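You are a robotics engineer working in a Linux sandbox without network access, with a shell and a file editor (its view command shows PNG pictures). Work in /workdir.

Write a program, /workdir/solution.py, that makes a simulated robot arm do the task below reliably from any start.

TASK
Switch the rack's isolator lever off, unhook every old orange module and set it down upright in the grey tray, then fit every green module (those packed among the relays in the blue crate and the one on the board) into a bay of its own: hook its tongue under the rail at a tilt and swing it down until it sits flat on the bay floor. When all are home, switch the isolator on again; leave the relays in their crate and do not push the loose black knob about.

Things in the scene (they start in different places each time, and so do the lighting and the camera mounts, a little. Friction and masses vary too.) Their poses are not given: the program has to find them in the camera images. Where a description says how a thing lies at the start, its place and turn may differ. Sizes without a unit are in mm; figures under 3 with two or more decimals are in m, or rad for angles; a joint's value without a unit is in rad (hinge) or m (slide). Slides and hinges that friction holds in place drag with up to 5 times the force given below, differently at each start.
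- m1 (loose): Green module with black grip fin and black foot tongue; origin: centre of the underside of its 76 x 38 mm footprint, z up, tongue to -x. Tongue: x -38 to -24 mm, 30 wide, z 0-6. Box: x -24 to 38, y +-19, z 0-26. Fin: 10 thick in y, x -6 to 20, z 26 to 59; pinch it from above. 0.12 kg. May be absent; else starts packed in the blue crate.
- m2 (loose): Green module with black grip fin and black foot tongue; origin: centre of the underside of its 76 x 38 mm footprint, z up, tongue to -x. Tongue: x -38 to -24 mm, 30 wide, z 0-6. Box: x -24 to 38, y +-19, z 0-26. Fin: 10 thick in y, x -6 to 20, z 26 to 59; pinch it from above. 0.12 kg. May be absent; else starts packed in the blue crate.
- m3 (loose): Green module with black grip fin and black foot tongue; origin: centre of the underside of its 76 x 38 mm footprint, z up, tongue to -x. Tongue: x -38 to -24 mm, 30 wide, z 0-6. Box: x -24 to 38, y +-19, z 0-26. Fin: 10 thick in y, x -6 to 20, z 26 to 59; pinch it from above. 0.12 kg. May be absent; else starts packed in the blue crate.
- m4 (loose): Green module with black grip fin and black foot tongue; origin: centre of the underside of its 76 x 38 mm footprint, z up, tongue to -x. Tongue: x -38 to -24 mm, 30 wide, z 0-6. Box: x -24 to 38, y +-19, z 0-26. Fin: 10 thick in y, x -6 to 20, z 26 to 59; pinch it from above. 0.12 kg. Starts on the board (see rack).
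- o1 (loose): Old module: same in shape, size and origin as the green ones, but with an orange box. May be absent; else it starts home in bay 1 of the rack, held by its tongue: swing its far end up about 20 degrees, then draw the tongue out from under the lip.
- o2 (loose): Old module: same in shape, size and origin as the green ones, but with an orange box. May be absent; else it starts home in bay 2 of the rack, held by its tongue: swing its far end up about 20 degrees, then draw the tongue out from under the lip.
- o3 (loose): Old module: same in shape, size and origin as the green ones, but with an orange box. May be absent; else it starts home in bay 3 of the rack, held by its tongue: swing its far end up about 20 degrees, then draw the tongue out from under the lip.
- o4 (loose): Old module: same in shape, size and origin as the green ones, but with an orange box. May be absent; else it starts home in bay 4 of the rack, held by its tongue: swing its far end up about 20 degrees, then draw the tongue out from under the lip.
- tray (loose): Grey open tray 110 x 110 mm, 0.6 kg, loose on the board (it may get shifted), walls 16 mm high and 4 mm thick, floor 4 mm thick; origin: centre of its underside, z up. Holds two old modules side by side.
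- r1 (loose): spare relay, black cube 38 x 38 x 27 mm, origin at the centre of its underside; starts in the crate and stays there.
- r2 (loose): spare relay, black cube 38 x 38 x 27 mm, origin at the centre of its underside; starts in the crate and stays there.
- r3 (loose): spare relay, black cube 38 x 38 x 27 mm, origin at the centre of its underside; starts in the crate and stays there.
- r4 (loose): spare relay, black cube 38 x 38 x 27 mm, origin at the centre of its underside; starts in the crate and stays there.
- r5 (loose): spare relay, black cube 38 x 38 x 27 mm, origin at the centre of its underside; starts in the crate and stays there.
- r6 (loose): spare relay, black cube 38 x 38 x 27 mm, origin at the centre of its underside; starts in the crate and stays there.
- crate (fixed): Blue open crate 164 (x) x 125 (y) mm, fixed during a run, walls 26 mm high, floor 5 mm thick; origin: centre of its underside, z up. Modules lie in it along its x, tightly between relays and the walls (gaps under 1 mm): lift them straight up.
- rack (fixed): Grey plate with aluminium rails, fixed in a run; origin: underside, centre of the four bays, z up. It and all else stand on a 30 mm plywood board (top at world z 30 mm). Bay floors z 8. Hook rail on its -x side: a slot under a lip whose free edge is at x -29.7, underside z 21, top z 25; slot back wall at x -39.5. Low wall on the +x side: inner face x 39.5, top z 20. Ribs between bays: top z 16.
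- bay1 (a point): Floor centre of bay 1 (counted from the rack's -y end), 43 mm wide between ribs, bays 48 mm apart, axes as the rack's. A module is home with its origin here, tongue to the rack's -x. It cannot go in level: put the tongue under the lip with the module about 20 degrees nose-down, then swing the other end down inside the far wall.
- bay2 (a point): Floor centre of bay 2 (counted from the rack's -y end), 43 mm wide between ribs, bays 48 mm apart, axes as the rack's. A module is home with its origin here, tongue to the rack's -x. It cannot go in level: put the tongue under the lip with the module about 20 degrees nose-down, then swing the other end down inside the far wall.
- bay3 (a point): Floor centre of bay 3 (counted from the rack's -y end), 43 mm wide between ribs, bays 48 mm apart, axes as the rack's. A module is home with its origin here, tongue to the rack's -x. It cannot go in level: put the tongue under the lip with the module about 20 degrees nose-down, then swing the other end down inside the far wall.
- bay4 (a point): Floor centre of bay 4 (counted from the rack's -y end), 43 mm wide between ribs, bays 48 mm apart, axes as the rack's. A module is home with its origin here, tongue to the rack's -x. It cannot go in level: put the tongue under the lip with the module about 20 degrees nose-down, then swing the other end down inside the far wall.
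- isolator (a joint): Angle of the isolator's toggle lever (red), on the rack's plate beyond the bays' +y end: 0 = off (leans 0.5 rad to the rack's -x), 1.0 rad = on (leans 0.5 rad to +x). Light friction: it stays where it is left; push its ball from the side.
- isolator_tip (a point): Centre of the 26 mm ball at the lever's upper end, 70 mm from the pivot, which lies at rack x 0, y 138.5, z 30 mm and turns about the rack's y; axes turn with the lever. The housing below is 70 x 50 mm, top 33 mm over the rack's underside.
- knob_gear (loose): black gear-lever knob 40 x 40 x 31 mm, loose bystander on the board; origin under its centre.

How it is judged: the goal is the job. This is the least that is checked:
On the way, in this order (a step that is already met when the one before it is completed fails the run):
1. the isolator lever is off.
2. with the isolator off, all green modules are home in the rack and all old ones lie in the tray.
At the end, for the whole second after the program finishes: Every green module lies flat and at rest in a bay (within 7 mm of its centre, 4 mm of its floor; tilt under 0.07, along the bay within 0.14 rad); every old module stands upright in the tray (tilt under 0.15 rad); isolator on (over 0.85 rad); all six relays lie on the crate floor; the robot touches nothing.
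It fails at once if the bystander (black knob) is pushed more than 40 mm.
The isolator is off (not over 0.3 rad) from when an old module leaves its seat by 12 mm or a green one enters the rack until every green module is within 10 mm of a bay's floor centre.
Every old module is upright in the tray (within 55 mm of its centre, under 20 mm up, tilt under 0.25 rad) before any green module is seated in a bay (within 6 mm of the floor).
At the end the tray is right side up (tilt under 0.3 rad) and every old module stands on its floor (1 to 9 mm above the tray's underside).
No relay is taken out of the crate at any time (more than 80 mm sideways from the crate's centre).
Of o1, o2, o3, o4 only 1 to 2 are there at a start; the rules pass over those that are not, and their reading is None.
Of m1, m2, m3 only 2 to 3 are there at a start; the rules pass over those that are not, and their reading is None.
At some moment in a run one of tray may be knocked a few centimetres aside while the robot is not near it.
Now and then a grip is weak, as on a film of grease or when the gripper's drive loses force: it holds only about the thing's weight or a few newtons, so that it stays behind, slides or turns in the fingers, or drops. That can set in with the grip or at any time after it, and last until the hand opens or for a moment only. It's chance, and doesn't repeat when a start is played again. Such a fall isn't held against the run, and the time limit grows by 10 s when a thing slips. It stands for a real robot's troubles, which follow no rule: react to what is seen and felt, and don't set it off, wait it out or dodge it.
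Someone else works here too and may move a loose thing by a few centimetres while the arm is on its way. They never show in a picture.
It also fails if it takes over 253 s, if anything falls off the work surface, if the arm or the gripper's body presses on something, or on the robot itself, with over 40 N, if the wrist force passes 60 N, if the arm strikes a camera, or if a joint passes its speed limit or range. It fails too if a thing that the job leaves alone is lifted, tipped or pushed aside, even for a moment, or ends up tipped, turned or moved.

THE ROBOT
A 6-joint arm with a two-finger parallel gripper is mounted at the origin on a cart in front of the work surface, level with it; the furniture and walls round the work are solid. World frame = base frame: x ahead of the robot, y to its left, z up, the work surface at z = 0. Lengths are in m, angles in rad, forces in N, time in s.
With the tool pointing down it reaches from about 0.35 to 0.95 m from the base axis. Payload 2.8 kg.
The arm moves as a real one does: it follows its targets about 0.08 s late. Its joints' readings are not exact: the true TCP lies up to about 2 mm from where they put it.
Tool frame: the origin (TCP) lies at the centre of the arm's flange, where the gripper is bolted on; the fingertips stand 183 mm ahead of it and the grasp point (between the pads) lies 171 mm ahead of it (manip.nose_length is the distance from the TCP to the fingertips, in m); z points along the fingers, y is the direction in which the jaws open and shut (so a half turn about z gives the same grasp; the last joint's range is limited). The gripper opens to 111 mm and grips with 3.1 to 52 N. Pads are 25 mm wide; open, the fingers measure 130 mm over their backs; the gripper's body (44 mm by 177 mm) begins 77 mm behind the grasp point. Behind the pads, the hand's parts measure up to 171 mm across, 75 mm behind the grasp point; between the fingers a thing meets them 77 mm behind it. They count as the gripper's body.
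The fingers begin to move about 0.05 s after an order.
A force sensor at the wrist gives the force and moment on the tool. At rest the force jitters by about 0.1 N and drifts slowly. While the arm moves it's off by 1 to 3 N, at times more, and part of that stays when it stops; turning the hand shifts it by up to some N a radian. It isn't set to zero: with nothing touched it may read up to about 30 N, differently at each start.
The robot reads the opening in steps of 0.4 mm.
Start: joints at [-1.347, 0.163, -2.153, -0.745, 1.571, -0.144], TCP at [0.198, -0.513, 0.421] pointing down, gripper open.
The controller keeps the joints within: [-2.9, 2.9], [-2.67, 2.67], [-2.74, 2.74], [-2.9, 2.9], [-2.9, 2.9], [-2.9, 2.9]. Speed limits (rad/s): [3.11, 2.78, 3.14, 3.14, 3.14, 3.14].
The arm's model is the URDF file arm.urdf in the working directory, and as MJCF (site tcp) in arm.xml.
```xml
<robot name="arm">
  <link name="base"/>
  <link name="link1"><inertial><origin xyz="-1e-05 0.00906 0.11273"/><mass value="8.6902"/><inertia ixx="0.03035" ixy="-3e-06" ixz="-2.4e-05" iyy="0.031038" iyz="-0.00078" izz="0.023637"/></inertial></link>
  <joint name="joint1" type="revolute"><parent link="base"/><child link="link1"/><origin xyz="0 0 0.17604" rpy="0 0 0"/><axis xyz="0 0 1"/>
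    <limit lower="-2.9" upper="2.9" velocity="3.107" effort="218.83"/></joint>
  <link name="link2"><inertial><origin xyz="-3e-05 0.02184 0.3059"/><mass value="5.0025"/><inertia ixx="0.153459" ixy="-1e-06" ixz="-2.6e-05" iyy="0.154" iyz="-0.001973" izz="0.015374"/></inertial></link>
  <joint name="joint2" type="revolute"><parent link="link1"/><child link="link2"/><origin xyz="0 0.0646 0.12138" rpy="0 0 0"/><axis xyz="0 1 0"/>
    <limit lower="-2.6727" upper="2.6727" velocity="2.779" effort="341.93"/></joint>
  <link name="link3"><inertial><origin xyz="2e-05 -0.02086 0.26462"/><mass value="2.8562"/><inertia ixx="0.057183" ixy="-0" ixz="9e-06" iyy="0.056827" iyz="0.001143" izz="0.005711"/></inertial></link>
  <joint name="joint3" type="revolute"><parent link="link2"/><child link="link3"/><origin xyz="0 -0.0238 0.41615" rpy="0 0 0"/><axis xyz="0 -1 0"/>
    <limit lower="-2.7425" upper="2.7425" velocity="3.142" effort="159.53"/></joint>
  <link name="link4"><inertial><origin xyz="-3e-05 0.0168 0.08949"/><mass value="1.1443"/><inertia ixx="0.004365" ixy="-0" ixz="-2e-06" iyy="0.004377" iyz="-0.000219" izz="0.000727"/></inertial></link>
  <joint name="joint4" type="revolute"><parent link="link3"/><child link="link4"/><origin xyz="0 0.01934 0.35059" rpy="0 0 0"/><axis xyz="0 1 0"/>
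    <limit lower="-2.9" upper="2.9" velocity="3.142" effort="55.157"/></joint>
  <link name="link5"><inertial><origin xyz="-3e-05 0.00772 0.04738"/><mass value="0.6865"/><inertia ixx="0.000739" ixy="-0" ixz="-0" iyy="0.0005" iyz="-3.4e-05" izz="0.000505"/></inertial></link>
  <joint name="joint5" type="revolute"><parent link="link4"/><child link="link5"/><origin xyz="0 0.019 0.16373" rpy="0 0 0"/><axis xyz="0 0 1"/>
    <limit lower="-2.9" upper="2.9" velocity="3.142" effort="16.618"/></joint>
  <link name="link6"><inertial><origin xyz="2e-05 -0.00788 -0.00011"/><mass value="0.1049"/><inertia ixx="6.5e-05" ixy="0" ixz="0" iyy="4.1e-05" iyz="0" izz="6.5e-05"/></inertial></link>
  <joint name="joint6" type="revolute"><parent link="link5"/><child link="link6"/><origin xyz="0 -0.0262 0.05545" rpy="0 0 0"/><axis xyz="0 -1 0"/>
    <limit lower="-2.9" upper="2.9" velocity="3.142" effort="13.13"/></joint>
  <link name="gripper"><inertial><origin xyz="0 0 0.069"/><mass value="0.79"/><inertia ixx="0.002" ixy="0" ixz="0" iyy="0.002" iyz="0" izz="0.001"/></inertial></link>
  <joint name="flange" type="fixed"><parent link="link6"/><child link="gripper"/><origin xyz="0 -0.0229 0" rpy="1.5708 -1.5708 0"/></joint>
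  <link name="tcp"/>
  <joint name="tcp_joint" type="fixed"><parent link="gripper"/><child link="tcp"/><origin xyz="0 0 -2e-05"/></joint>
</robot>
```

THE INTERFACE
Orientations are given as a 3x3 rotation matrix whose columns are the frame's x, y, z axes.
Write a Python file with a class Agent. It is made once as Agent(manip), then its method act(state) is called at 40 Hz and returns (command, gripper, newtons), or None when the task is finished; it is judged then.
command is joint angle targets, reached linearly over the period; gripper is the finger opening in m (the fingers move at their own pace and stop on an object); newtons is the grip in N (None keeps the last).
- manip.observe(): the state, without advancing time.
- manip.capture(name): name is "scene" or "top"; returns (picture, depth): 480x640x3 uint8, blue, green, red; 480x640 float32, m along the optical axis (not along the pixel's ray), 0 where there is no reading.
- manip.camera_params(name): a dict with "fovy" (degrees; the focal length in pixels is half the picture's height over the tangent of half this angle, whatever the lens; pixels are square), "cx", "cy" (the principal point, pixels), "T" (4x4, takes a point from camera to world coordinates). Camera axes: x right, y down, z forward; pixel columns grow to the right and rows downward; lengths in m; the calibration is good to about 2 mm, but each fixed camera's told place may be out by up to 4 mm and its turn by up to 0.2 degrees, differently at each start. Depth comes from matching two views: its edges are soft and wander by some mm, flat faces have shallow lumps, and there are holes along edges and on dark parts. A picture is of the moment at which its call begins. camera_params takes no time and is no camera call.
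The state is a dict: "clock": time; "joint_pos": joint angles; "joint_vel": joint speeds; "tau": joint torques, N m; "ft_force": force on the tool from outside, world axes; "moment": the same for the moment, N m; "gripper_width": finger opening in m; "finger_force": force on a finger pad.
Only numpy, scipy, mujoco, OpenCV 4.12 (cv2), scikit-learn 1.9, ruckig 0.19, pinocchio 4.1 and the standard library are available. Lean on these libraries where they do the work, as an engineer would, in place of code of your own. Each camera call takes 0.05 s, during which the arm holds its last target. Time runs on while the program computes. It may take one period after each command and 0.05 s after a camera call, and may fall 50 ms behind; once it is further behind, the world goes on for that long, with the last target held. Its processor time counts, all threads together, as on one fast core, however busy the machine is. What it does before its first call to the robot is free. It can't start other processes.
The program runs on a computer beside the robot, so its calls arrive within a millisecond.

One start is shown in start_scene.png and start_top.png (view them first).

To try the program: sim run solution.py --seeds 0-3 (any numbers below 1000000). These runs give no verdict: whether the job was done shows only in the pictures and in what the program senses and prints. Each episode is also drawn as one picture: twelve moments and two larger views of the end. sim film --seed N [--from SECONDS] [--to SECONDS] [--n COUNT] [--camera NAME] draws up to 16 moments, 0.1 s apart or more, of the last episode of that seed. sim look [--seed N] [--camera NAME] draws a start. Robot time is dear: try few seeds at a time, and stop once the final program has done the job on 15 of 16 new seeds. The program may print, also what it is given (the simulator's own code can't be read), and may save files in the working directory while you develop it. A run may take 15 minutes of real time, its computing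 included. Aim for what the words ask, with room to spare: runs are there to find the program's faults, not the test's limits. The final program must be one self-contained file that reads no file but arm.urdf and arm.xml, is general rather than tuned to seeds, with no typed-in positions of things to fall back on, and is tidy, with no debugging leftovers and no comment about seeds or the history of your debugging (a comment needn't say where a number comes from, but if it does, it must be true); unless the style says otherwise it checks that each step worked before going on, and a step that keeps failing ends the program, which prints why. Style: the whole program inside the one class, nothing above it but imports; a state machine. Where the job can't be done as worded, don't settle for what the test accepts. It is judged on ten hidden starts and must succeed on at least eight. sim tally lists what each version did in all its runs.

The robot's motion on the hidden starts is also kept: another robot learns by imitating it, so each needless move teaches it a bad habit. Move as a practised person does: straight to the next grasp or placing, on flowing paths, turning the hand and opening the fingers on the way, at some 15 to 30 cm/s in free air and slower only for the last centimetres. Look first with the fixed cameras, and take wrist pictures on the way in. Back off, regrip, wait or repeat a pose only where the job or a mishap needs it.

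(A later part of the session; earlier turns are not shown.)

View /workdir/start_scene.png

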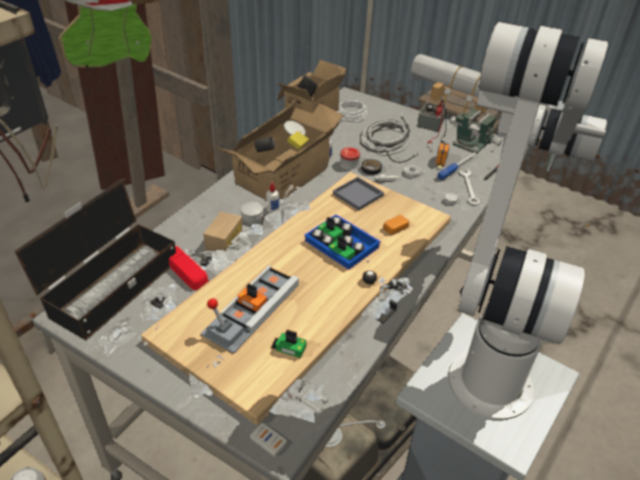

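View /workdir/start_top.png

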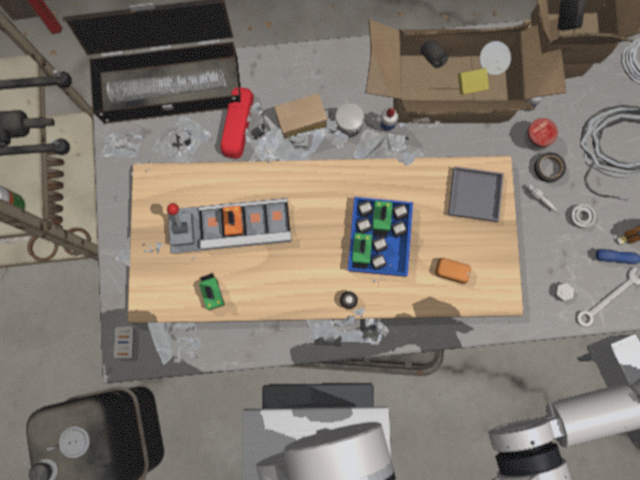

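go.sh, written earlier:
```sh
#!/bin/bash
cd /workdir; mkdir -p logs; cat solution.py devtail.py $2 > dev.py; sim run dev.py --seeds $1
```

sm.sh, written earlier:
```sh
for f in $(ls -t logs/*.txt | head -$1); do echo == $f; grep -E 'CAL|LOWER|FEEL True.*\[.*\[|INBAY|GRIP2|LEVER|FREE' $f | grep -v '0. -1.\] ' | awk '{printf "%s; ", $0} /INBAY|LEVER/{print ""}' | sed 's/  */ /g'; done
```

```bash
cd /workdir && wc -l solution.py && sed -n 1,480p solution.py
```

```bash
cd /workdir && sed -n 481,930p solution.py
```

```bash
cd /workdir && sed -n 931,1400p solution.py
```

```bash
cd /workdir && cat go.sh devtail.py drop.py ed.py p.py f.py sm.sh; sim tally
```

```text
1350 solution.py
import itertools
from collections import deque
from types import SimpleNamespace

import cv2
import mujoco
import numpy as np
from ruckig import InputParameter, Ruckig, Trajectory
from scipy.spatial.transform import Rotation


class Agent:
    """Swaps the modules of the rack: a state machine whose states are generators.

    A state yields once per control period and returns the next state:

        survey -> switch -> choose -> grasp -> extract -> stow or fit -> check -> choose ... -> switch

    A failed check raises Mishap, which leads through recover back to choose.

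    Poses are 4x4 matrices in the frame that the two cameras share; self.bias leads from there to
    the arm's own frame and is found by touch. The hand's frame lies at the grasp point and has
    the axes of a module held upright. Lengths are in m.
    """

    class Mishap(Exception):
        """A step did not work, but may be tried again."""

    class Failure(Exception):
        """The job cannot go on."""

    # Shapes, as (low corner, high corner) in each thing's own frame.
    BOX = np.array([[-24, -19, 0], [38, 19, 26]]) / 1000
    FIN = np.array([[-6, -5, 26], [20, 5, 59]]) / 1000
    TONGUE = np.array([[-38, -15, 0], [-24, 15, 6]]) / 1000
    TRAY = np.array([[-55, -55, 0], [55, 55, 16]]) / 1000
    CRATE = np.array([[-82, -62.5, 0], [82, 62.5, 26]]) / 1000
    RAIL = np.array([[-48, -98.5, 24.9], [-29.7, 98.5, 25]]) / 1000
    FAR_WALL = np.array([[39.5, -97.5, 19.9], [45.5, 97.5, 20]]) / 1000
    PAD = np.array([[2, -10, 0], [22, 10, 0.3]]) / 1000  # the copper square in a bay
    FINGER = np.array([[-15, -7, -14], [15, 7, 77]]) / 1000  # with a margin for blur
    PALM = np.array([[-25, -91, 72], [25, 91, 171]]) / 1000
    TERMINALS = np.array([[31, -10, 27], [31, 10, 27]]) / 1000  # brass studs on a module
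    BAY_Y = (-0.072, -0.024, 0.024, 0.072)
    BOARD_Z, BAY_FLOOR, CRATE_FLOOR, TRAY_FLOOR = 0.030, 0.008, 0.005, 0.004
    PIVOT, LEVER_LENGTH, BALL_RADIUS = np.array([0, 0.1385, 0.030]), 0.070, 0.013

    # Weights on blue, green and red that are higher inside a part than around it.
    CHANNEL = {"green": (-0.25, 1, -0.75), "orange": (-0.25, -0.65, 0.7), "dark": (-0.15, -0.25, -0.2),
               "bright": (0.4, 0.15, 0.05), "grey": (0.8, 0, -0.8), "blue": (0.6, 0, -0.6),
               "copper": (-0.4, -0.4, 0.8)}
    CREASE = (0, 0.5, 0.5)  # between two faces the upper one is brighter, unless it lies in shadow
    GAMMA = 2.2

    # Freedoms of a fit: each row is a shift and a turn, one standard deviation long.
    FREE = np.diag([0.01, 0.01, 0.01, 0.2, 0.2, 0.2])
    LEVEL = FREE[[0, 1, 5]]

    # The joints' servos and friction, fitted to logged targets, angles and torques.
    STIFFNESS = np.array([2900, 4800, 2280, 800, 400, 400])
    DAMPING = np.array([160, 305, 92, 17, 4, 2])
    DRY_FRICTION = np.array([14.5, 24, 11, 4.5, 1.0, 0.7])
    VISCOUS_FRICTION = np.array([14, 22, 5.5, 2, 0.2, 0.2])
    SERVO_DELAY, SERVO_LAG = 0.016, 0.054

    PERIOD = 0.025
    DOWN = np.array([0, 0, -1.0])
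    GRASP_DEPTH, TIP_DEPTH, PAD_HALF_WIDTH = 0.171, 0.012, 0.0125
    PINCH = np.array([0.007, 0, 0.043])  # where the grasp point goes on the fin
    OPEN = 0.036
    SOFT_GRIP, WEAK_GRIP, FIRM_GRIP = 10.0, 13.0, 45.0  # N
    FAST, NEAR, CREEP = 0.28, 0.10, 0.012  # m/s
    WRIST_RANGE = 2.84
    BUMP = 18.0  # N, the force that stops any move
    TILT = np.radians(20)
    TIP_CLEAR, TIP_STOP, TIP_HOME = -0.020, -0.0375, -0.038  # x of the tongue's tip in a bay
    SIDE_PLAY = 0.003
    TRIES = 7

    def __init__(self, manip):
        cv2.setNumThreads(1)
        self.manip = manip
        self.model = mujoco.MjModel.from_xml_path("arm.xml")
        self.data = mujoco.MjData(self.model)
        self.site = self.model.site("tcp")
        self.cameras = {}
        self.state = self.joints = self.base = None
        self.speeds = np.zeros(6)
        self.sent = deque(maxlen=20)  # (time, joints sent and joints meant)
        self.moves, self.pace = [], 1.0
        self.forces = deque(maxlen=4)
        self.tare = np.zeros(3)
        self.bias = np.zeros(3)
        self.width, self.newtons = 0.0, self.SOFT_GRIP
        self.board = self.crate = self.rack = self.tray = None
        self.overview = self.cloud = self.decoys = None
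        self.modules = []
        self.module = None  # the one being dealt with
        self.grip = None  # its pose in the hand's frame, while it is held
        self.landed_high = False  # its tongue stopped short of the bay's floor, perhaps because of a rib
        self.lever = 1
        self.machine = self.run()

    def act(self, state):
        self.state = state
        self.forces.append(np.array(state["ft_force"]))
        if self.joints is None:
            self.joints = np.array(state["joint_pos"])
            self.base = self.vector(self.hand())
            self.width, self.tare = state["gripper_width"], self.force()
        try:
            next(self.machine)
        except StopIteration:
            return None
        except self.Failure as reason:
            print(f"Stopped: {reason}.")
            return None
        return self.drive(self.advance()), self.width, self.newtons

    def run(self):
        state = self.survey
        while state:
            try:
                state = yield from state()
            except self.Mishap as mishap:
                print(f"{self.state['clock']:.1f} s, {state.__name__}: {mishap}.")
                self.count_try(mishap)
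                state = self.recover

    def count_try(self, reason):
        if self.module is None:
            raise self.Failure(reason)
        self.module.tries += 1
        if self.module.tries >= self.TRIES:
            raise self.Failure(f"one {self.module.colour} module keeps failing: {reason}")

    # ------------------------------------------------------------------ states

    def survey(self):
        """Finds everything from above and brings the two cameras into agreement."""
        top, scene = self.look("top"), self.look("scene")
        self.board = self.footprint(top, "wood", self.BOARD_Z - 0.012, self.BOARD_Z + 0.012)
        self.crate = self.find_crate(top)
        self.rack = self.find_rack(top)
        self.find_old_modules(top)
        self.find_new_modules(top)
        self.tray = self.find_tray(top)
        self.align_cameras(scene)
        self.take_overview([top, scene])
        self.decoys = self.find_decoys(top)
        yield
        return self.switch

    def switch(self):
        """Pushes the lever's ball over with the closed fingers until the lever meets its stop."""
        self.module, wanted = None, 1 - self.lever
        sense = 2 * wanted - 1
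        heading = sense * self.rack[:3, 0]
        standoff = self.BALL_RADIUS + self.PAD_HALF_WIDTH - 0.001  # the contact gives a little

        def behind(angle, gap=0.0, rise=0.002):
            return self.rack @ self.frame(self.ball(angle) + (-sense * (standoff + gap), 0, rise))

        angle = self.lever
        for _ in range(3):
            yield from self.travel(behind(angle, 0.014), width=0.0)
            self.move(behind(angle, 0.014), self.FAST)
            yield from self.until(0.012)
            self.tare = self.force()
            nearly = wanted - 0.14 * sense
            if (nearly - angle) * sense > 0:
                self.move(behind(nearly), self.NEAR, bulge=(0, 0, 0.009 * abs(nearly - angle)))
            yield from self.until(0.002, bump=35)
            drag = max((self.tare - self.force()) @ heading, 0)
            stopped = yield from self.feel(behind(wanted, -0.010, -0.002), heading, 1.6 * drag + 4, 0.018)
            error = (self.hand() - behind(wanted))[:3, 3] @ heading
            self.move(self.shifted(self.goal(), -0.008 * heading), self.NEAR)
            yield from self.until(0.005, bump=45)
            self.move(self.shifted(self.goal(), (0, 0, 0.045)), self.FAST)
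            yield from self.until(0.001 if wanted else 0.025, bump=45)
            seen = self.lever_angle(self.look("scene"))
            if seen is None:
                seen = self.lever_angle(self.look("top"))
            if stopped and abs(error) < 0.008 if seen is None else abs(seen - wanted) < (0.2 if stopped else 0.12):
                self.calibrate(heading * np.clip(error, -0.007, 0.007) * stopped)
                self.lever = wanted
                return None if wanted else self.choose
            angle = angle if seen is None else seen
        raise self.Failure("the isolator does not switch " + ("on" if wanted else "off"))

    def choose(self):
        """Old modules come first, then the crate's from the rack's side, then the one on the board."""
        waiting = [module for module in self.modules if not module.done]
        if not waiting:
            return self.switch
        self.module = min(waiting, key=lambda module: (
            module.colour == "green", -module.tries, not self.in_crate(module.pose) and module.colour == "green",
            np.linalg.norm(module.pose[:2, 3] - self.rack[:2, 3])))
        return self.grasp if not self.module.tries or self.pinchable(self.module) else self.turn_up
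        yield

    def grasp(self):
        """Pinches the module's fin, after a last look on the way in."""
        module = self.module
        for _ in range(3):
            yield from self.travel(self.within_range(self.pinch(module.pose)), width=self.OPEN)
            if not self.has_moved(self.look("scene"), module):
                break
        target = self.pinch(module.pose)
        yield from self.reach_in(self.within_range(target))
        yield from self.close(0.0085, 0.0125)
        short = self.apply(np.linalg.inv(self.hand()), target[:3, 3]) * (1, 0, 1)
        self.grip = self.frame(short) @ np.linalg.inv(target) @ module.pose
        module.bay = self.hooked_in(module.pose)
        if module.bay is not None:
            view, first = self.look("scene"), not any(other.done for other in self.modules)
            self.calibrate_across(view, module.pose, view.hand[:3, 3], 1.0 if first else 0.5)
        return self.extract

    def extract(self):
        """Frees the module from under the rack's lip, if it is there; anything else lifts straight up."""
        bay = self.module.bay
        if bay is not None:
            x = self.tip(bay, self.goal() @ self.grip)[0]
            self.swing(bay, max(x, self.TIP_HOME) + 0.002, 0.0018, self.TILT)
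            yield from self.until(0.004)
            if self.module.colour == "green":
                return self.seat
            self.move(self.holding(self.tilted(bay, self.TIP_CLEAR, 0.002, self.TILT)), self.NEAR)
            yield from self.until(0.005)
        return self.stow if self.module.colour == "orange" else self.hook

    def stow(self):
        """Sets an old module down in the tray, which may have been shifted meanwhile."""
        place = self.tray_place()
        for _ in range(4):
            yield from self.travel(self.holding(place))
            view = self.look("scene")
            self.check_grip(view)
            yield
            self.update_tray(view)
            aim, place = place, self.tray_place()
            if place is None:
                return self.make_room
            if np.linalg.norm(place[:2, 3] - aim[:2, 3]) > 0.012:
                continue
            if abs((yield from self.lower(place))) < 0.005:
                break
        yield from self.release()
        return self.check

    def hook(self):
        """Brings a new module down nose first until its tongue touches the floor in front of the lip."""
        self.module.bay = self.free_bay(self.module)
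        bay = self.module.bay
        yield from self.travel(self.holding(self.tilted(bay, self.TIP_CLEAR, 0, self.TILT / 4)))
        self.check_grip(self.look("scene"))
        height = yield from self.lower(self.tilted(bay, self.TIP_CLEAR, 0, self.TILT))
        if not -0.0065 < height < 0.006:
            raise self.Mishap("the tongue did not meet the bay's floor where it should")
        self.grip = self.frame(-height * self.hand()[2, :3]) @ self.grip
        self.landed_high = height > 0.0015
        return self.seat

    def seat(self):
        """Slides the tongue to the back of the slot and swings the far end down."""
        bay = self.module.bay
        inward = -self.rack[:3, 0]
        x = min(self.tip(bay, self.goal() @ self.grip)[0], self.TIP_STOP + 0.004)
        self.move(self.holding(self.tilted(bay, x, 0.0012, self.TILT)), self.NEAR / 2)
        self.move_first((0, 0, 0.0008))
        yield from self.until(0.0015, bump=12)
        touched = yield from self.feel(self.holding(self.tilted(bay, self.TIP_STOP - 0.006, 0.0012, self.TILT)),
                                       inward, 3.0, self.CREEP)
        miss = self.tip(bay, self.hand() @ self.grip)[0] - self.TIP_STOP
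        if not touched or miss > 0.005:
            raise self.Mishap("the tongue did not meet the back of the slot where it should")
        self.grip = self.frame(miss * inward @ self.hand()[:3, :3]) @ self.grip
        self.move_first(-0.0008 * inward)
        self.swing(bay, self.TIP_HOME + 0.0004, 0.0006, 0)
        blocked = yield from self.until(0.0005, bump=14, along=self.DOWN, touch=6.0)
        if blocked and (self.hand() @ self.grip)[2, 0] > (0.025 if self.landed_high else 0.11):
            raise self.Mishap("the far end came down on something")
        yield from self.release()
        return self.check

    def check(self):
        """Looks, as the hand rises, whether the module rests where it belongs."""
        module, pinch = self.module, self.hand()[:3, 3]
        self.move(self.shifted(self.goal(), (0, 0, 0.05)), self.FAST)
        yield from self.until(0.035)
        view = self.look("scene")
        if module.colour == "orange":
            pose = self.shifted(module.pose, (0, 0, self.BOARD_Z + self.TRAY_FLOOR - module.pose[2, 3]))
            module.pose, share = self.rests_at(view, module, self.levelled(pose))
            module.done = True
            yield
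            self.update_tray(view)
        else:
            module.pose, share = self.rests_at(view, module, self.bay(module.bay))
        module.done = share > 0.5 and self.in_place(module)
        if not module.done:
            raise self.Mishap("the module does not rest where it belongs")
        if module.colour == "green":
            self.calibrate_across(view, self.bay(module.bay), pinch, 0.6)
        if all(other.done for other in self.modules):
            self.update_tray(self.look("top"))
        return self.choose

    def recover(self):
        """Lets go, and finds the modules again; the arm steps aside only if this one is not where it was."""
        module, bumped = self.module, np.linalg.norm(self.force(1) - self.tare) > 8
        yield from self.brake()
        yield from self.release()
        hand = self.goal()
        self.move(self.shifted(hand, max(self.BOARD_Z + 0.115 - hand[2, 3], 0) * hand[:3, 2]), 1.5 * self.NEAR)
        yield from self.until(0.001, bump=45)
        if not bumped and self.still_there(self.look("scene"), module):
            return self.choose
        for turn in (0.6, 2.0):
            yield from self.travel(self.aside(hand[:3, 3], turn), width=self.OPEN)
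            yield from self.until(0.001)
            views = [self.look("top"), self.look("scene")]
            self.take_overview(views)
            if self.find_again(views):
                return self.choose
        raise self.Failure(f"one {module.colour} module cannot be found")

    def make_room(self):
        """Parks the held module so that the one in its way in the tray can be set straight first."""
        yield from self.park(0)
        for module in self.modules:
            if module.colour == "orange" and module.done:
                module.done, module.tries = False, self.module.tries + 1
        return self.choose

    def turn_up(self):
        """Takes a fallen module by its box, tips it towards its underside and lets it settle on the board."""
        module = self.module
        _, hand, lean, size = self.box_grasp(module.pose)
        yield from self.travel(hand, width=size + 0.034)
        yield from self.reach_in(hand)
        yield from self.close(size - 0.005, size + 0.018)
        self.grip = np.linalg.inv(self.hand()) @ module.pose
        yield from self.park(np.clip(lean, -0.85, 0.85))
        self.count_try("it does not come to stand upright")
        return self.recover

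    # ------------------------------------------------------------------ steps that the states share

    def travel(self, target, width=None):
        """Rises clear of what is on the way and crosses to above the target; returns while still arriving."""
        here, held = self.goal(), self.grip is not None
        top = self.skyline(here[:2, 3], target[:2, 3], 0.06 if held else 0.045)
        cruise = max(top + max(self.hang(here), self.hang(target)) + (0.012 if held else 0.022), target[2, 3])
        if here[2, 3] < cruise:
            self.move(self.shifted(here, (0, 0, cruise - here[2, 3])), self.FAST)
        clear = max(top - 0.02, self.BOARD_Z + 0.034) if held else top - 0.004
        while self.setpoint()[2] - self.hang(here) < clear and self.moves:
            yield from self.tick(30)
            if held and self.state["finger_force"] < self.WEAK_GRIP:
                yield from self.brake()
                yield from self.feel(here, self.DOWN, 5.0, self.NEAR / 2)
                raise self.Mishap("the grip went weak on lifting")
        self.width = self.width if width is None else width
        self.move(self.shifted(target, (0, 0, cruise - target[2, 3])), self.FAST)
        yield from self.until(0.015, bump=30)

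    def reach_in(self, target):
        """Comes down round the module along the fingers, slowly for the last part."""
        height = max(self.goal()[2, 3] - target[2, 3], 0.03)
        self.move(self.shifted(target, target[:3, 2] * height / target[2, 2]), self.FAST)
        yield from self.until(0.016)
        self.tare = self.force()
        self.move(target, 0.35 * self.NEAR if self.module.tries else self.NEAR)
        yield from self.until(0.002, bump=9)

    def close(self, least, most):
        """Closes softly while the arm gives way sideways, then grips firmly."""
        jaws = self.goal()[:3, 1]
        self.newtons, self.width = self.SOFT_GRIP, 0.0
        self.tare, calm = self.force(), 0
        for _ in range(80):
            yield
            push = (self.force(2) - self.tare) @ jaws
            self.base[:3] += jaws * np.clip((push - np.clip(push, -1.5, 1.5)) * 5e-5, -4e-4, 4e-4)
            if self.state["gripper_width"] < least:
                raise self.Mishap("the fingers closed on nothing")
            gripped = self.state["gripper_width"] < most and self.state["finger_force"] > 0.3
            if gripped:
                self.newtons = self.FIRM_GRIP
            calm = calm + 1 if gripped and abs(push) < 2.5 else 0
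            if calm >= 4:
                return
        raise self.Mishap("the fingers did not close squarely")

    def lower(self, place):
        """Lowers the held module until it touches; returns how far above the place that was."""
        target = self.holding(place)
        self.move(self.shifted(target, (0, 0, 0.02)), self.FAST)
        yield from self.until(0.010)
        self.tare = self.force()
        self.move(self.shifted(target, (0, 0, 0.004)), self.NEAR / 2)
        if not (yield from self.until(0.0015, along=self.DOWN, touch=7.0)):
            yield from self.feel(self.shifted(target, (0, 0, -0.008)), self.DOWN, 2.5, self.CREEP)
        return self.hand()[2, 3] - target[2, 3]

    def release(self):
        if self.grip is not None:
            pose = self.hand() @ self.grip
            if np.abs(pose - self.module.pose)[:3, 3].max() > 0.003 or abs(pose[2, 0] - self.module.pose[2, 0]) > 0.05:
                self.module.pose = pose
        self.grip = None
        pinched = self.state["gripper_width"]
        self.width = max(self.width, min(pinched + 0.022, 0.11))
        for _ in range(20):
            yield
            if self.state["gripper_width"] > min(pinched + 0.007, self.width - 0.002):
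                break
        self.tare = self.force()

    def park(self, pitch):
        """Sets the held module down on the nearest bare part of the board, with the hand at this pitch."""
        hand = self.parking_place(pitch)
        yield from self.travel(hand)
        yield from self.lower(hand @ self.grip)
        yield from self.release()

    def swing(self, bay, x, z, tilt):
        """Turns the held module about its tongue's tip, which goes to (x, z) in the bay."""
        pose = self.goal() @ self.grip
        start, end = self.vector(self.goal()), self.holding(self.tilted(bay, x, z, tilt))
        tip = (self.tip(bay, pose) + (x, 0, z)) / 2
        middle = self.holding(self.tilted(bay, tip[0], tip[2], (np.arcsin(pose[2, 0]) + tilt) / 2))
        bulge = (middle[:3, 3] - (start[:3] + end[:3, 3]) / 2)
        self.move(end, 0.85 * self.NEAR, bulge - self.rack[:3, 1] * (bulge @ self.rack[:3, 1]))

    def calibrate(self, error):
        """Takes up an error found between the hand and the cameras, without moving the arm."""
        self.bias += error
        self.base[:3] -= error

    def calibrate_across(self, view, pose, pinch, trust):
        """Learns the cameras' error across the bays from a module that the fingers centred on the point pinch."""
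        across = self.rack[:3, 1]
        seen, share = self.fit_module([view], self.module, pose, np.array([[*0.005 * across, 0, 0, 0]]))
        if share > 0.35:
            offset = np.clip((seen - pose)[:3, 3] @ across, -self.SIDE_PLAY, self.SIDE_PLAY)
            self.calibrate(trust * across * ((pinch - self.apply(pose, self.PINCH)) @ across - offset))

    # ------------------------------------------------------------------ places

    def bay(self, index):
        return self.rack @ self.frame((0, self.BAY_Y[index], self.BAY_FLOOR))

    def ball(self, angle):
        """Centre of the lever's ball in the rack's frame."""
        return self.PIVOT + self.LEVER_LENGTH * np.array([np.sin(angle - 0.5), 0, np.cos(angle - 0.5)])

    def tilted(self, bay, x, z, tilt):
        """Pose of a module that is nose-down with its tongue's tip at (x, z) in the bay."""
        return self.bay(bay) @ self.frame((x, 0, z), pitch=-tilt) @ self.frame((-self.TONGUE[0, 0], 0, 0))

    def tip(self, bay, pose):
        return self.apply(np.linalg.inv(self.bay(bay)) @ pose, (self.TONGUE[0, 0], 0, 0))

    def hooked_in(self, pose):
        """The bay in which the module's tongue lies under the lip or just before it, or None."""
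        for bay in range(4):
            x, y, z = self.tip(bay, pose)
            if -0.046 < x < -0.016 and abs(y) < 0.012 and z < 0.008 and pose[:3, 0] @ self.rack[:3, 0] > 0.85:
                return bay
        return None

    def holding(self, pose):
        return pose @ np.linalg.inv(self.grip)

    def in_crate(self, pose):
        return bool(np.all(np.abs(self.apply(np.linalg.inv(self.crate), pose[:3, 3])[:2]) < self.CRATE[1, :2]))
```

```text
    def in_place(self, module):
        if module.colour == "orange":
            local = np.linalg.inv(self.tray) @ module.pose
            return (np.abs(self.apply(local, self.module_corners())[:, :2]).max() < 0.056
                    and local[2, 3] < self.TRAY_FLOOR + 0.005 and local[2, 2] > np.cos(0.12))
        for bay in range(4):
            local = np.linalg.inv(self.bay(bay)) @ module.pose
            if np.all(np.abs(local[:3, 3]) < (0.004, 0.004, 0.003)) and min(local[2, 2], local[0, 0]) > np.cos(0.09):
                module.bay = bay
                return True
        return False

    def free_bay(self, module):
        """The crate's modules fill the rack from the far side, leaving the bay beyond for the board's."""
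        others = [other for other in self.modules if other.colour == "green" and other is not module]
        free = [bay for bay in range(4) if all(
            np.abs(self.apply(np.linalg.inv(self.bay(bay)), other.pose[:3, 3])[:2] / (0.08, 0.042)).max() > 1
            for other in others)]
        if not free:
            raise self.Failure("no bay is free")
        return free[min(sum(self.in_crate(other.pose) for other in others), len(free) - 1)]

    def tray_place(self):
        """Where the held module goes in the tray, or None if the module already there leaves no room."""
        others = [module for module in self.modules if module.colour == "orange" and module is not self.module]
        stowed = [module for module in others if module.done]
        heading = self.yaw(stowed[0].pose) if stowed else 0
        turn = heading + self.wrap(self.yaw(self.tray) - heading, np.pi / 2)
        floor = self.frame((*self.tray[:2, 3], self.BOARD_Z + self.TRAY_FLOOR), turn)
        if not stowed:
            return floor @ self.frame((0, -0.025 if others else 0, 0))
        taken = self.apply(np.linalg.inv(floor) @ stowed[0].pose, self.module_corners())[:, 1]
        low, high = max((-0.051, taken.min()), (taken.max(), 0.051), key=lambda gap: gap[1] - gap[0])
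        return floor @ self.frame((0, (low + high) / 2, 0)) if high - low > 0.043 else None

    def pinch(self, pose):
        """Pose of the hand on the fin, leaning no more than it does in the rack."""
        pitch = np.arctan2(-pose[2, 0], pose[2, 2])
        spare = np.clip(pitch, -self.TILT, self.TILT) - pitch
        return pose @ self.frame(self.PINCH + (0, 0, 0.006 * abs(spare)), pitch=spare)

    def within_range(self, hand):
        """Where the wrist cannot turn far enough it stops short, and closing turns the module the rest."""
        turn = self.wrist_turn(hand)
        return self.turned(hand, (0, 0, 0), (0, 0, turn - np.clip(turn, -self.WRIST_RANGE, self.WRIST_RANGE)))

    def pinchable(self, module):
        """Whether a module that had a mishap is better taken by its fin than by its box."""
        if abs(module.pose[2, 1]) > 0.55 or module.pose[2, 2] < 0.6:
            return False
        crowding = self.crowding(self.within_range(self.pinch(module.pose)), self.OPEN)
        return crowding < 12 or crowding < self.box_grasp(module.pose)[0]

    def box_grasp(self, pose):
        """The freest grasp on the box from above: crowding, hand, pitch that sets the module upright, width."""
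        options = []
        top = self.apply(pose, self.corners(self.BOX))[:, 2].max()
        for axis, side in itertools.product((0, 1), (1, -1)):
            jaws = side * pose[:3, axis]
            ahead = np.cross(jaws, (0, 0, 1)) / max(np.linalg.norm(jaws[:2]), 1e-6)
            hand = self.frame(self.apply(pose, (0.007, 0, 0.023)))
            hand[:3, :3] = np.column_stack([ahead, jaws, np.cross(ahead, jaws)])
            hand[2, 3] = max(hand[2, 3], top - 0.015)
            if abs(jaws[2]) > 0.75 or abs(self.wrist_turn(hand)) > self.WRIST_RANGE:
                continue
            lean = -np.arctan2(pose[:3, 2] @ ahead, pose[:3, 2] @ hand[:3, 2])
            head_start = np.clip(lean / 8, -0.15, 0.15)
            hand, size = hand @ self.frame(pitch=-head_start), np.ptp(self.BOX[:, axis])
            cost = self.crowding(hand, size + 0.034) + 20 * abs(jaws[2]) + 2 * (lean < 0)
            options.append((cost, hand, lean - head_start, size))
        return min(options, key=lambda option: option[0])

    def crowding(self, hand, width):
        """How many points of the last overview lie where the hand would be, leaving out the module itself."""
        points = self.apply(np.linalg.inv(hand), self.cloud)
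        x, y, z = np.abs(points[:, 0]), np.abs(points[:, 1]), points[:, 2]
        fingers = (x < self.PAD_HALF_WIDTH) & (np.abs(y - width / 2 - 0.005) < 0.006) & (z > 0.005 - self.TIP_DEPTH)
        body = (x < 0.034) & (y < 0.1) & (z > 0.066)
        own = self.apply(np.linalg.inv(self.module.pose), self.cloud[(fingers | body) & (z < 0.24)])
        away = [np.any((own < box[0] - 0.008) | (own > box[1] + 0.008), 1) for box, _ in self.shape(None)]
        return np.all(away, 0).sum()

    def wrist_turn(self, pose):
        """Roughly the last joint's angle at this pose of the hand."""
        return self.wrap(np.arctan2(pose[1, 3], pose[0, 3]) - self.yaw(pose))

    def hang(self, pose):
        """How far the fingers, or what they hold, reach below the grasp point."""
        if self.grip is None:
            return self.TIP_DEPTH
        return pose[2, 3] - self.apply(pose @ self.grip, self.module_corners())[:, 2].min()

    def skyline(self, start, end, reach):
        """Height of the tallest thing within reach of a straight way."""
        peaks = [self.apply(self.rack, self.ball(self.lever)) + (0, 0, self.BALL_RADIUS)]
        for module in self.modules:
            if self.grip is None or module is not self.module:
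                top = self.apply(module.pose, self.module_corners())[:, 2].max()
                peaks.append((*self.apply(module.pose, self.FIN.mean(0))[:2], top))
        peaks, way = np.array(peaks), np.linspace(start, end, 80)
        near = np.linalg.norm(peaks[:, None, :2] - way, axis=2).min(1) < reach
        return np.max(peaks[near, 2], initial=self.BOARD_Z + 0.036)

    def aside(self, point, turn):
        """A pose of the hand, turned away from the scene camera, that leaves the point in view of both cameras."""
        azimuth = max(np.arctan2(point[1], point[0]) - turn, -1.25)
        return self.frame((0.5 * np.cos(azimuth), 0.5 * np.sin(azimuth), 0.23), azimuth)

    def parking_place(self, pitch):
        """Pose of the hand that stands the held module on bare board, nearby, with the hand leaning outwards."""
        view, here = self.overview, self.goal()
        bare = (self.likeness(view.image, "wood") > 0.5) & (self.likeness(view.image, "orange") < 0.5)
        room = cv2.distanceTransform(bare.astype(np.uint8), cv2.DIST_L2, 5) * view.camera.pose[2, 3] / view.camera.focal
        pixels = 8 * np.argwhere(room[::8, ::8] > 0.04)[:, ::-1]
        spots = self.unproject(view, pixels, self.BOARD_Z)[:, :2]
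        cost = np.linalg.norm(spots - here[:2, 3], axis=1) - 12 * np.minimum(room[pixels[:, 1], pixels[:, 0]], 0.065)
        for spot in spots[np.argsort(cost)]:
            if self.inside(self.board, spot) < 0.045:
                continue
            for turn in (0, 0.5, -0.5, 1, -1) if pitch > -self.TILT else (2.6, -2.6, 2.1, -2.1):
                hand = self.frame((*spot, 0), np.arctan2(spot[1], spot[0]) + turn, pitch)
                hand[2, 3] = self.BOARD_Z + self.hang(hand)
                if self.crowding(hand, self.state["gripper_width"] + 0.022) < 5:
                    return hand
        raise self.Failure("there is no room on the board to set the module down")

    # ------------------------------------------------------------------ motion

    def hand(self, joints=None):
        self.data.qpos[:] = self.state["joint_pos"] if joints is None else joints
        mujoco.mj_kinematics(self.model, self.data)
        pose = np.eye(4)
        pose[:3, :3] = self.data.site_xmat[self.site.id].reshape(3, 3) * (1, -1, -1)
        pose[:3, 3] = self.data.site_xpos[self.site.id] - self.GRASP_DEPTH * pose[:3, 2] - self.bias
        return pose

    def vector(self, pose):
        """Position, yaw, pitch and roll, with the yaw counted the way round that the wrist can turn."""
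        _, pitch, roll = Rotation.from_matrix(pose[:3, :3]).as_euler("ZYX")
        return np.array([*pose[:3, 3], np.arctan2(pose[1, 3], pose[0, 3]) - self.wrist_turn(pose), pitch, roll])

    def end(self):
        return self.base + sum(move.delta for move in self.moves)

    def goal(self):
        end = self.end()
        return self.frame(end[:3], *end[3:])

    def setpoint(self):
        return self.base + sum(move.delta * move.progress + move.bulge * 4 * move.progress * (1 - move.progress)
                               for move in self.moves)

    def move(self, target, speed, bulge=(0, 0, 0)):
        """Starts a move from the last goal to the target. Moves under way add up, which rounds the corners."""
        delta = self.vector(target) - self.end()
        length = max(np.linalg.norm(delta[:3]), np.linalg.norm(delta[3:] * (0.15, 0.24, 0.24)), 1e-5)
        limits, profile = InputParameter(1), Trajectory(1)
        limits.current_position, limits.target_position = [0], [length]
        limits.max_velocity, limits.max_acceleration, limits.max_jerk = [speed], [0.8], [max(20 * speed, 2)]
        Ruckig(1).calculate(limits, profile)
        self.moves.append(SimpleNamespace(delta=delta, bulge=np.r_[bulge, 0, 0, 0], length=length,
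                                          profile=profile, time=0.0, progress=0.0))

    def move_first(self, shift):
        """Takes a small step off a contact at once, without changing the goal of a move just started."""
        self.base[:3] += shift
        if self.moves:
            self.moves[-1].delta[:3] -= shift

    def halt(self, direction=None):
        """Drops all moves and stays where the hand is, or only where it is along a direction."""
        self.base, self.moves = self.setpoint(), []
        behind = self.hand()[:3, 3] - self.base[:3]
        self.base[:3] += np.clip(behind, -0.004, 0.004) if direction is None else direction * (behind @ direction)

    def brake(self):
        """Comes to rest: smoothly in free air, at once and giving way if something presses."""
        for pace in np.linspace(0.9, 0, 10):
            push = self.force(1) - self.tare
            if np.linalg.norm(push) > 8:
                self.halt()
                self.move_first(np.clip(push * 0.0001, -0.001, 0.001))
            if not self.moves:
                break
            self.pace = pace
            yield
        self.base, self.moves, self.pace = self.setpoint(), [], 1.0

    def advance(self):
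        """Steps the moves by one period and solves the joints for the new setpoint."""
        for move in self.moves:
            move.time += self.pace * self.PERIOD
            move.progress = move.profile.at_time(min(move.time, move.profile.duration))[0][0] / move.length
            if move.time >= move.profile.duration:
                self.base += move.delta
        self.moves = [move for move in self.moves if move.time < move.profile.duration]
        setpoint = self.setpoint()
        target, joints, jacobian = self.frame(setpoint[:3], *setpoint[3:]), self.joints.copy(), np.zeros((6, 6))
        for _ in range(3):
            pose = self.hand(joints)
            mujoco.mj_comPos(self.model, self.data)
            mujoco.mj_jac(self.model, self.data, jacobian[:3], jacobian[3:], pose[:3, 3] + self.bias,
                          self.site.bodyid[0])
            error = np.r_[target[:3, 3] - pose[:3, 3], Rotation.from_matrix(target[:3, :3] @ pose[:3, :3].T).as_rotvec()]
            joints += np.linalg.solve(jacobian.T @ jacobian + 1e-6 * np.eye(6), jacobian.T @ error)
        step = np.clip(joints, *(self.model.jnt_range.T * 0.99)) - self.joints
        return self.joints + step / max(1, np.abs(step).max() / (2.3 * self.PERIOD))

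    def servo_reference(self):
        """Where the servos' delayed and smoothed targets are now, and their speeds: as sent and as meant."""
        times, targets = (np.array(column) for column in zip(*self.sent))
        past = self.state["clock"] - self.SERVO_DELAY - np.arange(0.001, 0.4, 0.002)
        weights = np.exp((past - past[0]) / self.SERVO_LAG)
        ramps = np.clip((past[:, None] - times[1:]) / self.PERIOD, 0, 1)
        delayed = targets[0] + np.tensordot(ramps, np.diff(targets, axis=0), 1)
        reference = np.average(delayed, 0, weights)
        return reference, (delayed[0] - reference) / self.SERVO_LAG

    def drive(self, joints):
        """Leads the joint targets by what the servos need to overcome inertia and friction.

        Without this a joint sticks at each reversal, which is more than the play in a bay allows.
        """
        if not self.sent:
            self.sent.append((self.state["clock"], (self.joints, self.joints)))
        speeds = (joints - self.joints) / self.PERIOD
        angles, rates = self.state["joint_pos"], self.state["joint_vel"]
        (sent, meant), (sent_rates, _) = self.servo_reference()
        self.data.qpos[:], self.data.qvel[:] = angles, rates
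        mujoco.mj_forward(self.model, self.data)
        integral = (self.state["tau"] - self.data.qfrc_bias - self.STIFFNESS * (sent - angles)
                    - self.DAMPING * (sent_rates - rates))
        inertial = np.zeros(6)
        mujoco.mj_mulM(self.model, self.data, inertial, (speeds - self.speeds) / self.PERIOD)
        sliding = np.clip(speeds / 0.004 + (meant - angles) / 0.0012, -1, 1)
        torque = 0.8 * (inertial - integral) + 0.95 * self.DRY_FRICTION * sliding + self.VISCOUS_FRICTION * speeds
        command = joints + np.clip(torque / self.STIFFNESS, -0.02, 0.02)
        self.joints, self.speeds = joints, speeds
        self.sent.append((self.manip.observe()["clock"], (command, joints)))
        return command

    def force(self, samples=4):
        return np.mean(list(self.forces)[-samples:], axis=0)

    def tick(self, bump):
        """One period, watching the grip and the wrist."""
        yield
        if self.grip is not None and self.state["gripper_width"] < 0.006:
            self.grip = None
            raise self.Mishap("the module slipped out of the fingers")
        if np.linalg.norm(self.force(1) - self.tare) > bump:
            raise self.Mishap("the hand met something")

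    def until(self, rest, bump=BUMP, along=None, touch=None):
        """Runs until at most this much of the way is left; stops and returns True on a touch along a direction."""
        while sum(move.length * (1 - move.progress) for move in self.moves) > rest:
            yield from self.tick(bump)
            if along is not None and (self.tare - self.force(1)) @ along > touch:
                self.halt(along)
                return True
        return False

    def feel(self, target, direction, touch, speed):
        """Creeps towards the target until something resists; returns whether it did."""
        self.move(target, speed)
        return (yield from self.until(0, bump=30, along=direction, touch=touch))

    def pause(self, seconds):
        for _ in range(round(seconds / self.PERIOD)):
            yield

    # ------------------------------------------------------------------ geometry

    @staticmethod
    def frame(position=(0, 0, 0), yaw=0.0, pitch=0.0, roll=0.0):
        pose = np.eye(4)
        pose[:3, :3] = Rotation.from_euler("ZYX", (yaw, pitch, roll)).as_matrix()
        pose[:3, 3] = position
        return pose

    @staticmethod
    def shifted(pose, shift):
        result = pose.copy()
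        result[:3, 3] += shift
        return result

    def levelled(self, pose):
        return self.frame(pose[:3, 3], self.yaw(pose))

    def turned(self, pose, point, turn):
        """The pose, turned about one of its own points by a rotation vector in world axes."""
        result = pose.copy()
        result[:3, :3] = Rotation.from_rotvec(turn).as_matrix() @ pose[:3, :3]
        return self.shifted(result, self.apply(pose, point) - self.apply(result, point))

    @staticmethod
    def apply(pose, points):
        return np.asarray(points) @ pose[:3, :3].T + pose[:3, 3]

    @staticmethod
    def yaw(pose):
        return np.arctan2(pose[1, 0], pose[0, 0])

    @staticmethod
    def wrap(angle, period=2 * np.pi):
        return (angle + period / 2) % period - period / 2

    @staticmethod
    def corners(box):
        return np.array(list(itertools.product(*box.T)))

    def module_corners(self):
        return np.concatenate([self.corners(box) for box in (self.BOX, self.FIN, self.TONGUE)])

    @staticmethod
    def inside(hull, point):
        """Distance of a point from an outline, positive inside."""
        return cv2.pointPolygonTest(hull, (float(point[0]), float(point[1])), True)

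    @staticmethod
    def in_plane(pose):
        """Freedom to slide and turn in the x-z plane of a pose."""
        x, y, z = pose[:3, :3].T
        return np.array([[*0.01 * x, 0, 0, 0], [*0.01 * z, 0, 0, 0], [0, 0, 0, *0.2 * y]])

    # ------------------------------------------------------------------ finding things

    def shape(self, colour):
        return [(self.BOX, colour), (self.FIN, "dark"), (self.TONGUE, "dark")]

    def rack_shape(self):
        empty = set(range(4)) - {module.bay for module in self.modules}
        pads = [(self.PAD + (0, self.BAY_Y[bay], self.BAY_FLOOR), "copper") for bay in empty]
        return [(self.RAIL, "bright"), (self.FAR_WALL, "bright")] + pads

    def add_module(self, colour, pose, bay=None):
        self.modules.append(SimpleNamespace(colour=colour, pose=pose, bay=bay, done=False, tries=0))

    def find_crate(self, view):
        hull = self.footprint(view, "blue", self.BOARD_Z - 0.005, self.BOARD_Z + 0.04)
        centre, (length, breadth), angle = cv2.minAreaRect(hull)
        pose = self.frame((*centre, self.BOARD_Z), np.radians(angle + 90 * (breadth > length)))
        return self.refine([view], [(np.eye(4), [(self.CRATE, "blue")])], pose, self.LEVEL)[0]

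    def find_rack(self, view):
        """Rough pose of the rack: round the red ball, where its bright rail and dark ribs fit best."""
        rail = [(-0.039, y, 0.025) for y in np.linspace(-0.092, 0.092, 24)]
        ribs = [(x, y, 0.016) for x in np.linspace(-0.02, 0.03, 5) for y in np.linspace(-0.096, 0.096, 5)]
        turns = Rotation.from_euler("z", np.radians(np.arange(0, 360, 1.0))[:, None]).as_matrix()
        best, best_score = None, 40
        for pixels in self.blobs(view, "red", 50, 250):
            ball = self.unproject(view, pixels.mean(0), self.BOARD_Z + self.ball(1)[2])
            points = ball + (np.array(rail + ribs) - self.ball(1)) @ turns.transpose(0, 2, 1)
            blue = self.sample(view, points)[..., 0]
            score = blue[:, :len(rail)].mean(1) - blue[:, len(rail):].mean(1)
            if score.max() > best_score and self.inside(self.board, ball) > -0.04:
                turn, best_score = turns[score.argmax()], score.max()
                best = self.frame((*(ball - turn @ self.ball(1))[:2], self.BOARD_Z), self.yaw(turn))
        if best is None:
            raise self.Failure("no rack with its isolator on is in view")
        return best

    def find_old_modules(self, view):
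        """Sees which bays are taken; knowing what hides the rack, it then fits the rack closely."""
        for bay in range(4):
            if self.match(view, self.shape("orange"), [self.bay(bay)], 0.006)[0].max() > 0.15:
                self.add_module("orange", self.bay(bay), bay)
        for _ in range(2):
            self.rack, share = self.refine([view], [(np.eye(4), self.rack_shape())], self.rack, self.LEVEL,
                                           self.blockers(view))
        if share < 0.5:
            raise self.Failure("the rack's outline does not fit the picture")
        for module in self.modules:
            module.pose = self.bay(module.bay)

    def find_new_modules(self, view):
        for pixels in self.blobs(view, "green", 120):
            points = self.unproject(view, pixels, self.BOARD_Z + 0.028)
            if self.inside(self.board, points.mean(0)) < 0:
                continue
            axis = np.linalg.eigh(np.cov(points[:, :2].T))[1][:, 1]
            pose = self.frame((*points.mean(0)[:2], self.BOARD_Z), np.arctan2(axis[1], axis[0]))
            packed = self.in_crate(pose)
            if packed:
                pose = self.frame(pose[:3, 3] + (0, 0, self.CRATE_FLOOR), self.yaw(self.crate))
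            pose, score = self.search_level(view, self.shape("green"), pose, 0.015, [0] if packed else [-0.1, 0, 0.1])
            if score > 0.3:
                self.add_module("green", pose)
                module, freedom = self.modules[-1], self.LEVEL[:2] if packed else self.LEVEL
                pose = self.right_way_round(view, self.fit_module([view], module, pose, freedom)[0])
                module.pose = self.fit_module([view], module, pose, freedom)[0]
        if not 3 <= sum(module.colour == "green" for module in self.modules) <= 4:
            raise self.Failure("three or four green modules should be in view")

    def right_way_round(self, top, pose):
        """Box and fin look the same from both ends; the brass terminals and the tongue tell which is which."""

        def evidence(option):
            b, g, r = self.sample(top, self.apply(option, self.TERMINALS)[None])[0].T
            tongue = self.sample(top, self.apply(option, [(-0.034, y, 0.006) for y in (-0.008, 0, 0.008)])[None])
            return np.max((np.minimum(r, g) - b) / (np.maximum(r, g) + 20)) + 0.15 * self.likeness(tongue, "dark").mean()

        return max(pose, self.turned(pose, self.BOX.mean(0), np.pi * pose[:3, 2]), key=evidence)

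    def find_tray(self, view):
        """The grey square on the board that fits best."""
        best, best_score = None, 0.3
        for pixels in self.blobs(view, "grey", 1000, 4000, self.board):
            guess = self.frame(self.unproject(view, pixels.mean(0), self.BOARD_Z))
            pose, score = self.fit_tray(view, guess, 0.03)
            if score > best_score and np.linalg.norm(pose[:2, 3] - self.rack[:2, 3]) > 0.1:
                best, best_score = pose, score
        if best is None:
            raise self.Failure("the tray is not in view")
        return best

    def fit_tray(self, view, guess, reach):
        parts = [(self.TRAY, "grey")]
        pose, score = self.search_level(view, parts, guess, reach, np.radians(np.arange(-45, 45, 9)))
        pose, share = self.refine([view], [(np.eye(4), parts)], pose, self.LEVEL, self.blockers(view))
        return pose, score * (share > 0.5)

    def update_tray(self, view):
        """Follows the tray and the modules in it if they have been shifted."""
        pose, score = self.fit_tray(view, self.tray, 0.07)
        if score < 0.2:
            return
        shift, self.tray = pose[:3, 3] - self.tray[:3, 3], pose
        for module in self.modules:
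            if module.colour == "orange" and module.done and np.linalg.norm(shift) > 0.004:
                module.pose = self.shifted(module.pose, shift / 2)
                found, score = self.search_level(view, self.shape("orange"), module.pose, 0.05, np.arange(-4, 5) * 0.12)
                module.pose = self.fit_module([view], module, found, self.LEVEL)[0]
                module.done = self.in_place(module)

    def align_cameras(self, scene):
        """Moves the scene camera so that it sees things where the top camera does.

        Either camera may be the one that is out, so the arm starts from a point between the two.
        """
        told = scene.camera.pose.copy()
        things = [(module.pose, self.shape(module.colour)) for module in self.modules]
        shifts = [self.search_level(scene, parts, pose, 0.022, [0])[0][:3, 3] - pose[:3, 3] for pose, parts in things]
        scene.camera.pose[:3, 3] -= np.median(shifts, axis=0)
        freedom = np.diag([0.004] * 3 + [0.003] * 3)
        correction = self.refine([scene], things, np.eye(4), freedom, self.blockers(scene), self.BOARD_Z + 0.024,
                                 told[:3, 3])[0]
        scene.camera.pose = np.linalg.inv(correction) @ scene.camera.pose
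        pixel = self.project(scene, self.rack[:3, 3])
        other = self.unproject(SimpleNamespace(camera=SimpleNamespace(**{**vars(scene.camera), "pose": told})),
```

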